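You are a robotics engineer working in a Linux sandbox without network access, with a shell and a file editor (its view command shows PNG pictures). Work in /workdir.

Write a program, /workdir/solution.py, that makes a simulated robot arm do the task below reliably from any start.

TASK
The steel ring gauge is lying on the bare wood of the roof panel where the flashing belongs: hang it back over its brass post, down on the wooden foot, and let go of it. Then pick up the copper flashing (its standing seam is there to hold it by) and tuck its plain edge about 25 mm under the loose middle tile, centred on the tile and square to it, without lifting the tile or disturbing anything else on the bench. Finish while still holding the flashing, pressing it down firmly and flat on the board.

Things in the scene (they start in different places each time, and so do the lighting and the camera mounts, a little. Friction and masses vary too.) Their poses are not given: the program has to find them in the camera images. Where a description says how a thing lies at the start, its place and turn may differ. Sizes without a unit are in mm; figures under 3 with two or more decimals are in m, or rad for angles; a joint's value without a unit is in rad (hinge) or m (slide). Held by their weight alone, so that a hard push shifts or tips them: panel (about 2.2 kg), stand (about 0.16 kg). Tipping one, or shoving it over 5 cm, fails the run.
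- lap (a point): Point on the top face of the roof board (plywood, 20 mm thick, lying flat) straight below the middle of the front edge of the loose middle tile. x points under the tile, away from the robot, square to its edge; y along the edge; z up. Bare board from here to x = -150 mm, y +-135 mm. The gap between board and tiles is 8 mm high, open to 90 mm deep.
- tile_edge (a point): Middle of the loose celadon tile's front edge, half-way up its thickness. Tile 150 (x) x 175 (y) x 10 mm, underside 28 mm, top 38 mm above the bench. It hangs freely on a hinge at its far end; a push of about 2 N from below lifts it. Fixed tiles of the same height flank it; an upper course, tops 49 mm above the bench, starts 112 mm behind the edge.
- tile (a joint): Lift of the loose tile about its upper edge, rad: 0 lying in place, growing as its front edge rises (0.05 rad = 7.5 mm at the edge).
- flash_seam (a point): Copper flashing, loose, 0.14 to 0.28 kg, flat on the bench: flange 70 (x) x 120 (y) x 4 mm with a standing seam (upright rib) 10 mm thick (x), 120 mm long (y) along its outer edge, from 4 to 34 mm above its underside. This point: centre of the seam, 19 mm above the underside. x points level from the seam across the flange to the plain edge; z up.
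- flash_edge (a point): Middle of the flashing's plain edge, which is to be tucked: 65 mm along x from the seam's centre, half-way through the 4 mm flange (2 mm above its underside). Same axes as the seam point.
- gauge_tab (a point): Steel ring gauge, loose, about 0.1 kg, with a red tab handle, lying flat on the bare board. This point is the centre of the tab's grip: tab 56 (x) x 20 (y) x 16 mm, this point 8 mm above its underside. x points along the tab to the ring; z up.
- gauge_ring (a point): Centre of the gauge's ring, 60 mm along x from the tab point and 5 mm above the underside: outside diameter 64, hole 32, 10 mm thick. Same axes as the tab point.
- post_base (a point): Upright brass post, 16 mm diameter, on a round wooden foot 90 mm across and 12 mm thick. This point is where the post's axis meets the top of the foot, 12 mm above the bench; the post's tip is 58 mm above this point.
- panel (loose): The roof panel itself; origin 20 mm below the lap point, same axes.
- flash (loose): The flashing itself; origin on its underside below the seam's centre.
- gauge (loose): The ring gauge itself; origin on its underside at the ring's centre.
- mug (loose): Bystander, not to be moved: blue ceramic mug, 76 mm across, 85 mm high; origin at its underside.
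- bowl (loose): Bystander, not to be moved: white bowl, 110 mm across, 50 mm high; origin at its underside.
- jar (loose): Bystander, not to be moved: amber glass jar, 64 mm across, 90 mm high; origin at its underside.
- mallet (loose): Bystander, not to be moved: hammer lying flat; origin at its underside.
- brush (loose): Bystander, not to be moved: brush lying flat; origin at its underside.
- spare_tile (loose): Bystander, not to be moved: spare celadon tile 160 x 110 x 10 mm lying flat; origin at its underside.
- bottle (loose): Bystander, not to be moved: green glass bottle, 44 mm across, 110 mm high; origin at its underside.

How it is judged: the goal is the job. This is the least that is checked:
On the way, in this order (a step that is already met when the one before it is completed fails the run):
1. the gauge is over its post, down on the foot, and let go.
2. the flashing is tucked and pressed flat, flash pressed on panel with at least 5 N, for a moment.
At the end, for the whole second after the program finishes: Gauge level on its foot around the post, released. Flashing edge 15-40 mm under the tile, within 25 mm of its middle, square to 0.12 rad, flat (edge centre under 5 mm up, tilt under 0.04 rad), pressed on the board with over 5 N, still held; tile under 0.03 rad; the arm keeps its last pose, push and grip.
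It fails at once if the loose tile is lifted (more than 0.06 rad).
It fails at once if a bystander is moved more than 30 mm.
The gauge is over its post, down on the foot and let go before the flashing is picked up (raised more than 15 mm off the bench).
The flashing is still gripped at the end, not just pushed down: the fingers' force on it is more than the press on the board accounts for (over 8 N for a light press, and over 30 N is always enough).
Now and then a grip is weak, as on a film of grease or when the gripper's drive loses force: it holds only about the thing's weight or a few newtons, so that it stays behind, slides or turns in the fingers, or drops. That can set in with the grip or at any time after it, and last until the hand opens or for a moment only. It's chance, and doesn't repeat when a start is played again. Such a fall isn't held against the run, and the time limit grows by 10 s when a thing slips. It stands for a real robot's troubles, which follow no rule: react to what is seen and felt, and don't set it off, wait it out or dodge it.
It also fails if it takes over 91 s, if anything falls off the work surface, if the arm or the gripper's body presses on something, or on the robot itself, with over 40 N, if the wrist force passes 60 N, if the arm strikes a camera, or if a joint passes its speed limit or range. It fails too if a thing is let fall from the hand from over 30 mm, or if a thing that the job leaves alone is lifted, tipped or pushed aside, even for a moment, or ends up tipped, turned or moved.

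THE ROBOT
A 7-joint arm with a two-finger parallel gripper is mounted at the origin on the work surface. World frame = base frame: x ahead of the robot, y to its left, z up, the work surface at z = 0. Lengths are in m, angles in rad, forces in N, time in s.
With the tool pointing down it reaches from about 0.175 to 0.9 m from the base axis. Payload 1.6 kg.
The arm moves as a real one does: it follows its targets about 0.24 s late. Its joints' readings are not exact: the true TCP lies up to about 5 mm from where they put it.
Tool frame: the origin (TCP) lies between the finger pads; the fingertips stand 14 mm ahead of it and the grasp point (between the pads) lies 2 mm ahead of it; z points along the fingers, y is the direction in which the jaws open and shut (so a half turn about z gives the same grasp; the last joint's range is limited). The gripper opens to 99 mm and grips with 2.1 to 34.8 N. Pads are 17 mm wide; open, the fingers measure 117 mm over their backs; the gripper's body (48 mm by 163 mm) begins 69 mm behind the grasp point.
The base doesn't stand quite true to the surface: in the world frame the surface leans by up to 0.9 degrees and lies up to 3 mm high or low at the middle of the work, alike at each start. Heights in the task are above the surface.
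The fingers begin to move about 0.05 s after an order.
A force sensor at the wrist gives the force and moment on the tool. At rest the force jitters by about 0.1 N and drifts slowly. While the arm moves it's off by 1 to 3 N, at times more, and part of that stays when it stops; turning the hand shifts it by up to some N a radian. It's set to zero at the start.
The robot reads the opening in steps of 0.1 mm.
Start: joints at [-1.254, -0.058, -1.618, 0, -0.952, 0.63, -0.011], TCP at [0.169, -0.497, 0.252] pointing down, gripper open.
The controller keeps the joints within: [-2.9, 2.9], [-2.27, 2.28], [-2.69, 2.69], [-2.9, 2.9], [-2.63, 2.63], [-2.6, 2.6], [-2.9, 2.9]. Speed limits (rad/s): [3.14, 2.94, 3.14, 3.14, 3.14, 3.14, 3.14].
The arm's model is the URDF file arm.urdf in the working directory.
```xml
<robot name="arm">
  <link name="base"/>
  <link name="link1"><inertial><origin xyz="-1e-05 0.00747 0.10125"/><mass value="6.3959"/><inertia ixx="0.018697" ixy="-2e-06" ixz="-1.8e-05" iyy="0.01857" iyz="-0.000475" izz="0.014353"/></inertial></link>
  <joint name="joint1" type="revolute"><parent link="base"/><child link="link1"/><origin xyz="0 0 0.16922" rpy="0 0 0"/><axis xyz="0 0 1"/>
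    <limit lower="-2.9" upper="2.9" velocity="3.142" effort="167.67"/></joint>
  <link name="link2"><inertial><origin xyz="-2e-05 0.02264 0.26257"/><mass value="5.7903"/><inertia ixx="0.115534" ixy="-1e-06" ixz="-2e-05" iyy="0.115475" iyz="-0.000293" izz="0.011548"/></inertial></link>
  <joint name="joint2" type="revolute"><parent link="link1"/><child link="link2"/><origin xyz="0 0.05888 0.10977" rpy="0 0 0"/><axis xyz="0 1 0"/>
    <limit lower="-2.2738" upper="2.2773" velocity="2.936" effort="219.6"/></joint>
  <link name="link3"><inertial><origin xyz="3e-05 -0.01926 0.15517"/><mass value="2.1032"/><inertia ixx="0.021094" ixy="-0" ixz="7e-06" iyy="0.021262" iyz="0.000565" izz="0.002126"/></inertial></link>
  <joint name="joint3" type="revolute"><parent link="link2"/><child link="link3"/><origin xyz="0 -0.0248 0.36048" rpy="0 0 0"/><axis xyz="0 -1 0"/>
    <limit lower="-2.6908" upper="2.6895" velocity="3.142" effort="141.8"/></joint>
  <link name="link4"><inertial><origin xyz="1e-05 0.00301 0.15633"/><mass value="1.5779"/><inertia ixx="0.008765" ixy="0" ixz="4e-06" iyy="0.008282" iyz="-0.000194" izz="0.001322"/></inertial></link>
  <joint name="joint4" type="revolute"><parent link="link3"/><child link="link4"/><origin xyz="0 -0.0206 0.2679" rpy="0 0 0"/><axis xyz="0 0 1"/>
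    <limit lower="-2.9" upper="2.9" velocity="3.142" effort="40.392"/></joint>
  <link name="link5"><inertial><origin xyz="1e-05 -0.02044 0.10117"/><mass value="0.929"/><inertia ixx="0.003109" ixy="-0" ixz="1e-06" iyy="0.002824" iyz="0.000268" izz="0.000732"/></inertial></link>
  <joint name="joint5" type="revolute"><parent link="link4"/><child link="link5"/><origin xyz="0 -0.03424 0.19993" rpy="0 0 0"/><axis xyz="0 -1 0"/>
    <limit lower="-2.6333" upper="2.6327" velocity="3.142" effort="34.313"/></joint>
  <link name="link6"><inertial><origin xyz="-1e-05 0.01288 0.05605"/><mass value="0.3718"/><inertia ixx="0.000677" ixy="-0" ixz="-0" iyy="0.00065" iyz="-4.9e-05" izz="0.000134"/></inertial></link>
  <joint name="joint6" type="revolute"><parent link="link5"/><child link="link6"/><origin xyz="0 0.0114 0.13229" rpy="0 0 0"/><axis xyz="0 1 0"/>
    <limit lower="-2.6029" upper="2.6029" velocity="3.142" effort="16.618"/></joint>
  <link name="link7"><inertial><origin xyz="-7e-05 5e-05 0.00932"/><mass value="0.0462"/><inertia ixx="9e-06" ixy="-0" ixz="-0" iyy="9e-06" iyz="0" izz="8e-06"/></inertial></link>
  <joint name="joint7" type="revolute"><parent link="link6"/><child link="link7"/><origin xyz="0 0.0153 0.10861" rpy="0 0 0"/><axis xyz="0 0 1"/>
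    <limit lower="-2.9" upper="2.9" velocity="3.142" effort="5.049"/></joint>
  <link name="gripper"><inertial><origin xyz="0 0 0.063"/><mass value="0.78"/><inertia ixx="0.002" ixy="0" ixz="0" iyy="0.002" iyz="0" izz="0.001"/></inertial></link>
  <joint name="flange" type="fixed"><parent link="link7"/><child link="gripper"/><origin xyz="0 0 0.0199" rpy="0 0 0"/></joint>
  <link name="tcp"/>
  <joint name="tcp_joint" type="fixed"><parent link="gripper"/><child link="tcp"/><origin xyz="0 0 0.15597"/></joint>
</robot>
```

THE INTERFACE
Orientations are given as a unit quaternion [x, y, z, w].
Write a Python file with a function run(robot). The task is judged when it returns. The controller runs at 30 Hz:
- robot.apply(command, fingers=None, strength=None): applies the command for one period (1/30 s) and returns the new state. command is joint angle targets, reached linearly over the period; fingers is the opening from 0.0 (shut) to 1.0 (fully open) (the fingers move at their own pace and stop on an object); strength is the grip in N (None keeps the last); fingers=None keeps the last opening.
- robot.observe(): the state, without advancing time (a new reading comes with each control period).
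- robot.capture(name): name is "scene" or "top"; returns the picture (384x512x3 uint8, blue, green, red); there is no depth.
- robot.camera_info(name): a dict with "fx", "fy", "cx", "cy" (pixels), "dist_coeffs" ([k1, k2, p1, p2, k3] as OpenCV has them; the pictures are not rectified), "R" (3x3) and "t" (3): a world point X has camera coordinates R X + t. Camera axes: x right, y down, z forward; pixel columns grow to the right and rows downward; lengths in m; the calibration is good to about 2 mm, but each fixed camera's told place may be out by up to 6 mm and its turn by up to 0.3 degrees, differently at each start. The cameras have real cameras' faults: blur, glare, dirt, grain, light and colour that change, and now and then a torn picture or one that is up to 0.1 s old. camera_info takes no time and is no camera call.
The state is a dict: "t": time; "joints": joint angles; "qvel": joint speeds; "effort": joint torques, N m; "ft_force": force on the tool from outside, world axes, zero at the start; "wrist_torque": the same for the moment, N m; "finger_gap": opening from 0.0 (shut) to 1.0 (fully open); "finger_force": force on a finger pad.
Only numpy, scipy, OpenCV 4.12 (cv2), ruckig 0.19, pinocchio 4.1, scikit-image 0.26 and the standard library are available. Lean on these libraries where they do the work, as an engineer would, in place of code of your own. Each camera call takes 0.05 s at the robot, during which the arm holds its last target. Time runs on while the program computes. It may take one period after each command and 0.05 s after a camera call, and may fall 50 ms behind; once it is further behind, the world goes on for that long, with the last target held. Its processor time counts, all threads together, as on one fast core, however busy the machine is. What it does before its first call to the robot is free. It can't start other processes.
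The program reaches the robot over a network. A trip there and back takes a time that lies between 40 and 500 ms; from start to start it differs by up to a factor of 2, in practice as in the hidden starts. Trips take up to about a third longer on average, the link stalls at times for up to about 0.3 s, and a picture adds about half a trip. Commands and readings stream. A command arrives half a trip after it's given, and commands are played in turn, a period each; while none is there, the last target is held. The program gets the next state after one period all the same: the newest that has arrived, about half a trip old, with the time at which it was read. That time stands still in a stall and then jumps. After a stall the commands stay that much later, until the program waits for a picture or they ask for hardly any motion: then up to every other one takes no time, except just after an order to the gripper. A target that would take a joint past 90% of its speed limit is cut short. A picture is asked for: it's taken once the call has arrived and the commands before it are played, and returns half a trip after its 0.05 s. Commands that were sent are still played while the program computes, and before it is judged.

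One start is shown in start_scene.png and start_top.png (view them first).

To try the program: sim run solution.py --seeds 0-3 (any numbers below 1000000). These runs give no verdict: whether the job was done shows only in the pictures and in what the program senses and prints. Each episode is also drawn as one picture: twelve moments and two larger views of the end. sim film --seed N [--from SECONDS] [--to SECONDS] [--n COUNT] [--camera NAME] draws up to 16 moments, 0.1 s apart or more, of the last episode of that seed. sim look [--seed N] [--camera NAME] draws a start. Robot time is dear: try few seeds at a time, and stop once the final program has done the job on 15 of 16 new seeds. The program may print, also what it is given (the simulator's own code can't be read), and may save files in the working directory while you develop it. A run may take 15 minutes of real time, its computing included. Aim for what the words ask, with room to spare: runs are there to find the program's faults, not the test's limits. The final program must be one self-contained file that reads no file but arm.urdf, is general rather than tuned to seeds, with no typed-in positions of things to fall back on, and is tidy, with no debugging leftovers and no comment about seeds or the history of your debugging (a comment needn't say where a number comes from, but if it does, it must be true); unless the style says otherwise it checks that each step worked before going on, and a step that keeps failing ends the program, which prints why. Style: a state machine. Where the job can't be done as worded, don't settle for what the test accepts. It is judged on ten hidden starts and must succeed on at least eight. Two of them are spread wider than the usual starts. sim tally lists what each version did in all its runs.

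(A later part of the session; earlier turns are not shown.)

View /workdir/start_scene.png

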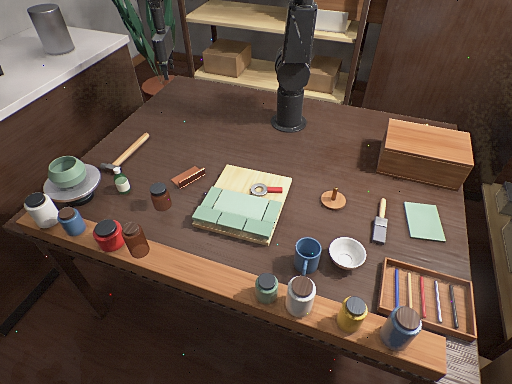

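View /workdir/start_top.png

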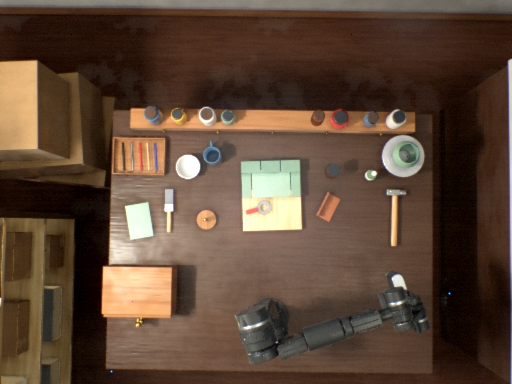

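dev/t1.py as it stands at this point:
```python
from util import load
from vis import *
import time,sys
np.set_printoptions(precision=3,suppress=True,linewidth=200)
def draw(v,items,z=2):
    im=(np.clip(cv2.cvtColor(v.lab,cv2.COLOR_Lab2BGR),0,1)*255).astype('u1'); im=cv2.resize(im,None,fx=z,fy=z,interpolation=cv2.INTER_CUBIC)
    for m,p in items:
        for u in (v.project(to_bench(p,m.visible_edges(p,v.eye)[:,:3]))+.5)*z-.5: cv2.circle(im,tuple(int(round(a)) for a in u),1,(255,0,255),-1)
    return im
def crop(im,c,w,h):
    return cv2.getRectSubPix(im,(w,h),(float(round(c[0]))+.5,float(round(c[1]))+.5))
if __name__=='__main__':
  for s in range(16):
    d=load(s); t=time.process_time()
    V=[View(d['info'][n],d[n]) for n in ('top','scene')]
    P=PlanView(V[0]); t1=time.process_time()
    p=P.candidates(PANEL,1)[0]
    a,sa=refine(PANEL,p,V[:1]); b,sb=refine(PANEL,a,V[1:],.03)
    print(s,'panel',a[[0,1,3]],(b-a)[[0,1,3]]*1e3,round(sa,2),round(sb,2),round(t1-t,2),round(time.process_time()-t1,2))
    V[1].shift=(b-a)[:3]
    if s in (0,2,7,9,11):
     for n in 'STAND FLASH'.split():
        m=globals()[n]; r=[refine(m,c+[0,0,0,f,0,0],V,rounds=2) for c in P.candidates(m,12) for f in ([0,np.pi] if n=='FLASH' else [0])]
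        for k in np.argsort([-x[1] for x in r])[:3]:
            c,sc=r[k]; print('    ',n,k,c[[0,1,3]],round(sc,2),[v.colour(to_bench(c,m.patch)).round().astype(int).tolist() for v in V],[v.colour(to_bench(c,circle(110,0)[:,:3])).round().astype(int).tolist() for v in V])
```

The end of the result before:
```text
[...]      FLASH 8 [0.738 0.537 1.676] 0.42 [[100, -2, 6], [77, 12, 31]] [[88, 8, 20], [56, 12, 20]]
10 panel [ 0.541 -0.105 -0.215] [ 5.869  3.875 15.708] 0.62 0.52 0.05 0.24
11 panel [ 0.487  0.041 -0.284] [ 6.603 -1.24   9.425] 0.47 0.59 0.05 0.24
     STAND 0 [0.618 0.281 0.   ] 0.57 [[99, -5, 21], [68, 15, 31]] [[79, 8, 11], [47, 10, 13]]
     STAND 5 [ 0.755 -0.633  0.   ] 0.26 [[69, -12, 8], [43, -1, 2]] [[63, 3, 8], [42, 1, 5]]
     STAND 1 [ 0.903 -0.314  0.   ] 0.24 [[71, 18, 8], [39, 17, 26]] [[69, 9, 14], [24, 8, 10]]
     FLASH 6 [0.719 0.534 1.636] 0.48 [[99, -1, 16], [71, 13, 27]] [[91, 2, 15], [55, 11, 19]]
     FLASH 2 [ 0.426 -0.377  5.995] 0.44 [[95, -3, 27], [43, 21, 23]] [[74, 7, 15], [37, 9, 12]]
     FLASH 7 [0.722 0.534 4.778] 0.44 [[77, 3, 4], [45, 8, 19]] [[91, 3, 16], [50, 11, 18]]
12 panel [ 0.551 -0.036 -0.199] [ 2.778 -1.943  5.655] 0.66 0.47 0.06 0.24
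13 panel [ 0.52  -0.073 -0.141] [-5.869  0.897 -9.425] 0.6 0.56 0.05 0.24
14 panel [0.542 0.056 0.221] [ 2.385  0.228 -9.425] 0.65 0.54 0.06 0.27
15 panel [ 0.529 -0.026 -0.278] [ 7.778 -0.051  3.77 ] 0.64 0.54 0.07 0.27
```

```bash
cd /workdir/dev; cat > t2.py <<'E'
from t1 import *
acc=[[],[]]; crops=[]
for s in range(16):
    d=load(s)
    V=[View(d['info'][n],d[n]) for n in ('top','scene')]
    P=PlanView(V[0]); p=P.candidates(PANEL,1)[0]
    a,sa=refine(PANEL,p,V[:1]); b,sb=refine(PANEL,a,V[1:],.03); V[1].shift=(b-a)[:3]
    X,Y=np.meshgrid(np.arange(.2,-.2,-.001),np.arange(.2,-.2,-.001),indexing='ij')
    Z=np.where(X>.112,.049,np.where(X>-.008,.038,.02))
    for k in (0,1): acc[k].append(sample(V[k].lab,V[k].project(to_bench(a,np.dstack([X,Y,Z])))))
    if s<8:
      im=np.mean(d['scene'],0).astype('u1'); crops.append(cv2.resize(im[150:230,105:185],None,fx=5,fy=5,interpolation=cv2.INTER_CUBIC))
    if s in(0,2,9,11):
     for n in 'MUG BOWL JAR BOTTLE'.split():
        m=globals()[n]; r=[refine(m,c,V,rounds=2) for c in P.candidates(m,25)]
        for k in np.argsort([-x[1] for x in r])[:3]:
            c,sc=r[k]; print(s,n,k,c[[0,1]],round(sc,2),[v.colour(to_bench(c,m.patch)).round().astype(int).tolist() for v in V])
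o=[cv2.resize((np.clip(cv2.cvtColor(np.mean(x,0),cv2.COLOR_Lab2BGR),0,1)*255).astype('u1'),None,fx=2,fy=2) for x in acc]
L=np.mean(acc[0],0)[...,0]
from scipy.signal import find_peaks
g=np.abs(np.gradient(L[:,180:220].mean(1))); print('x edges',200-find_peaks(g,.7)[0])
for r in (55,150,300): 
    pr=L[r-10:r+10].mean(0); print(r,'y edges',200-find_peaks(np.abs(np.gradient(pr)),3)[0],'dips',200-find_peaks(-pr,prominence=5)[0])
cv2.imwrite('v.png',np.vstack([np.hstack(o),np.hstack(crops[:4]),np.hstack(crops[4:])]))
E
python3 t2.py
```

View /workdir/dev/v.png

```text
0 MUG 3 [0.753 0.267] 0.49 [[52, -2, -15], [42, -3, -19]]
0 MUG 5 [ 0.915 -0.564] 0.33 [[56, 1, 4], [82, -1, 6]]
0 MUG 8 [0.512 0.328] 0.32 [[67, 19, 35], [40, 7, 15]]
0 BOWL 0 [0.652 0.392] 0.69 [[99, -1, 4], [87, -2, 4]]
0 BOWL 1 [ 0.75  -0.606] 0.27 [[72, -16, 13], [66, -6, 4]]
0 BOWL 17 [ 0.899 -0.595] 0.24 [[68, 11, 24], [74, 0, 7]]
0 JAR 3 [ 0.762 -0.296] 0.37 [[50, -2, 1], [46, 0, -1]]
0 JAR 11 [0.754 0.276] 0.36 [[53, -2, -17], [44, -3, -19]]
0 JAR 22 [ 0.912 -0.564] 0.34 [[55, 0, 4], [83, -1, 6]]
0 BOTTLE 1 [ 0.667 -0.406] 0.43 [[98, -4, 5], [61, -23, 16]]
0 BOTTLE 4 [0.919 0.204] 0.25 [[44, -2, 1], [50, -2, 14]]
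0 BOTTLE 7 [0.924 0.301] 0.24 [[49, 14, 22], [63, 3, 10]]
2 MUG 0 [0.732 0.233] 0.55 [[15, -1, -12], [43, -2, -17]]
2 MUG 4 [0.928 0.299] 0.34 [[45, 13, 21], [53, 3, 9]]
2 MUG 5 [ 0.513 -0.237] 0.33 [[56, 22, 41], [44, 11, 14]]
2 BOWL 0 [0.719 0.373] 0.6 [[100, -1, 6], [94, 0, 0]]
2 BOWL 1 [ 0.773 -0.633] 0.27 [[43, -11, 11], [67, -2, 1]]
2 BOWL 7 [ 0.917 -0.467] 0.26 [[38, 10, 26], [52, 5, 8]]
2 JAR 2 [0.735 0.237] 0.46 [[12, 0, -11], [38, -1, -17]]
2 JAR 5 [ 0.756 -0.284] 0.37 [[21, -1, 3], [49, -1, -4]]
2 JAR 3 [0.531 0.049] 0.32 [[69, 2, 20], [94, -2, 6]]
2 BOTTLE 1 [ 0.676 -0.379] 0.45 [[76, -5, 12], [41, -11, 12]]
2 BOTTLE 4 [0.572 0.439] 0.3 [[96, -1, 8], [85, 2, 22]]
2 BOTTLE 3 [0.524 0.051] 0.26 [[71, 3, 27], [94, -2, 7]]
9 MUG 0 [0.752 0.262] 0.53 [[42, 2, -20], [37, 0, -18]]
9 MUG 4 [0.354 0.27 ] 0.33 [[97, -8, 36], [44, 15, 19]]
9 MUG 1 [ 0.91  -0.305] 0.32 [[51, 4, 4], [44, 45, 26]]
9 BOWL 0 [0.698 0.397] 0.53 [[100, 0, 0], [94, 0, 1]]
9 BOWL 1 [ 0.772 -0.631] 0.24 [[90, -10, 10], [57, 0, 4]]
9 BOWL 7 [0.749 0.262] 0.24 [[49, 6, -11], [59, 1, -17]]
9 JAR 1 [0.762 0.266] 0.4 [[47, 3, -21], [32, 1, -17]]
9 JAR 2 [ 0.729 -0.305] 0.39 [[53, 1, 3], [32, 1, -2]]
9 JAR 5 [ 0.678 -0.434] 0.29 [[100, -2, 5], [64, 0, 5]]
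9 BOTTLE 4 [ 0.685 -0.439] 0.42 [[100, 0, 0], [35, -17, 15]]
9 BOTTLE 8 [ 0.734 -0.303] 0.25 [[53, 0, 3], [30, 2, -1]]
9 BOTTLE 0 [0.922 0.209] 0.23 [[56, 3, 1], [67, -9, 14]]
11 MUG 0 [0.735 0.231] 0.52 [[54, -3, -12], [31, -1, -17]]
11 MUG 12 [0.615 0.277] 0.27 [[99, -4, 14], [45, 10, 13]]
11 MUG 2 [ 0.897 -0.446] 0.27 [[81, -2, 2], [49, -2, -17]]
11 BOWL 0 [0.723 0.393] 0.62 [[100, 0, 0], [93, 0, 1]]
11 BOWL 13 [ 0.89 -0.6 ] 0.22 [[79, 9, 24], [47, 3, 6]]
11 BOWL 11 [0.728 0.236] 0.2 [[66, -3, -6], [46, -1, -17]]
11 JAR 2 [0.738 0.235] 0.4 [[56, -4, -12], [30, -1, -16]]
11 JAR 6 [ 0.681 -0.317] 0.37 [[57, -1, 0], [30, 1, -2]]
11 JAR 17 [ 0.904 -0.565] 0.28 [[69, -1, 0], [80, 1, 5]]
11 BOTTLE 0 [ 0.637 -0.427] 0.46 [[97, -6, 6], [33, -16, 13]]
11 BOTTLE 8 [ 0.688 -0.32 ] 0.21 [[57, -2, -1], [30, 1, -2]]
11 BOTTLE 11 [ 0.89  -0.437] 0.21 [[88, -3, 0], [54, -2, -20]]
x edges [ 182  168  115  109    1   -8  -14 -150 -165]
55 y edges [ 135   48   41  -42  -48 -135] dips [ 143   45  -45 -143]
150 y edges [ 135   93   86  -87  -93 -135] dips [ 142   89  -90 -143]
300 y edges [ 136 -136] dips [ 143   29 -144]
```

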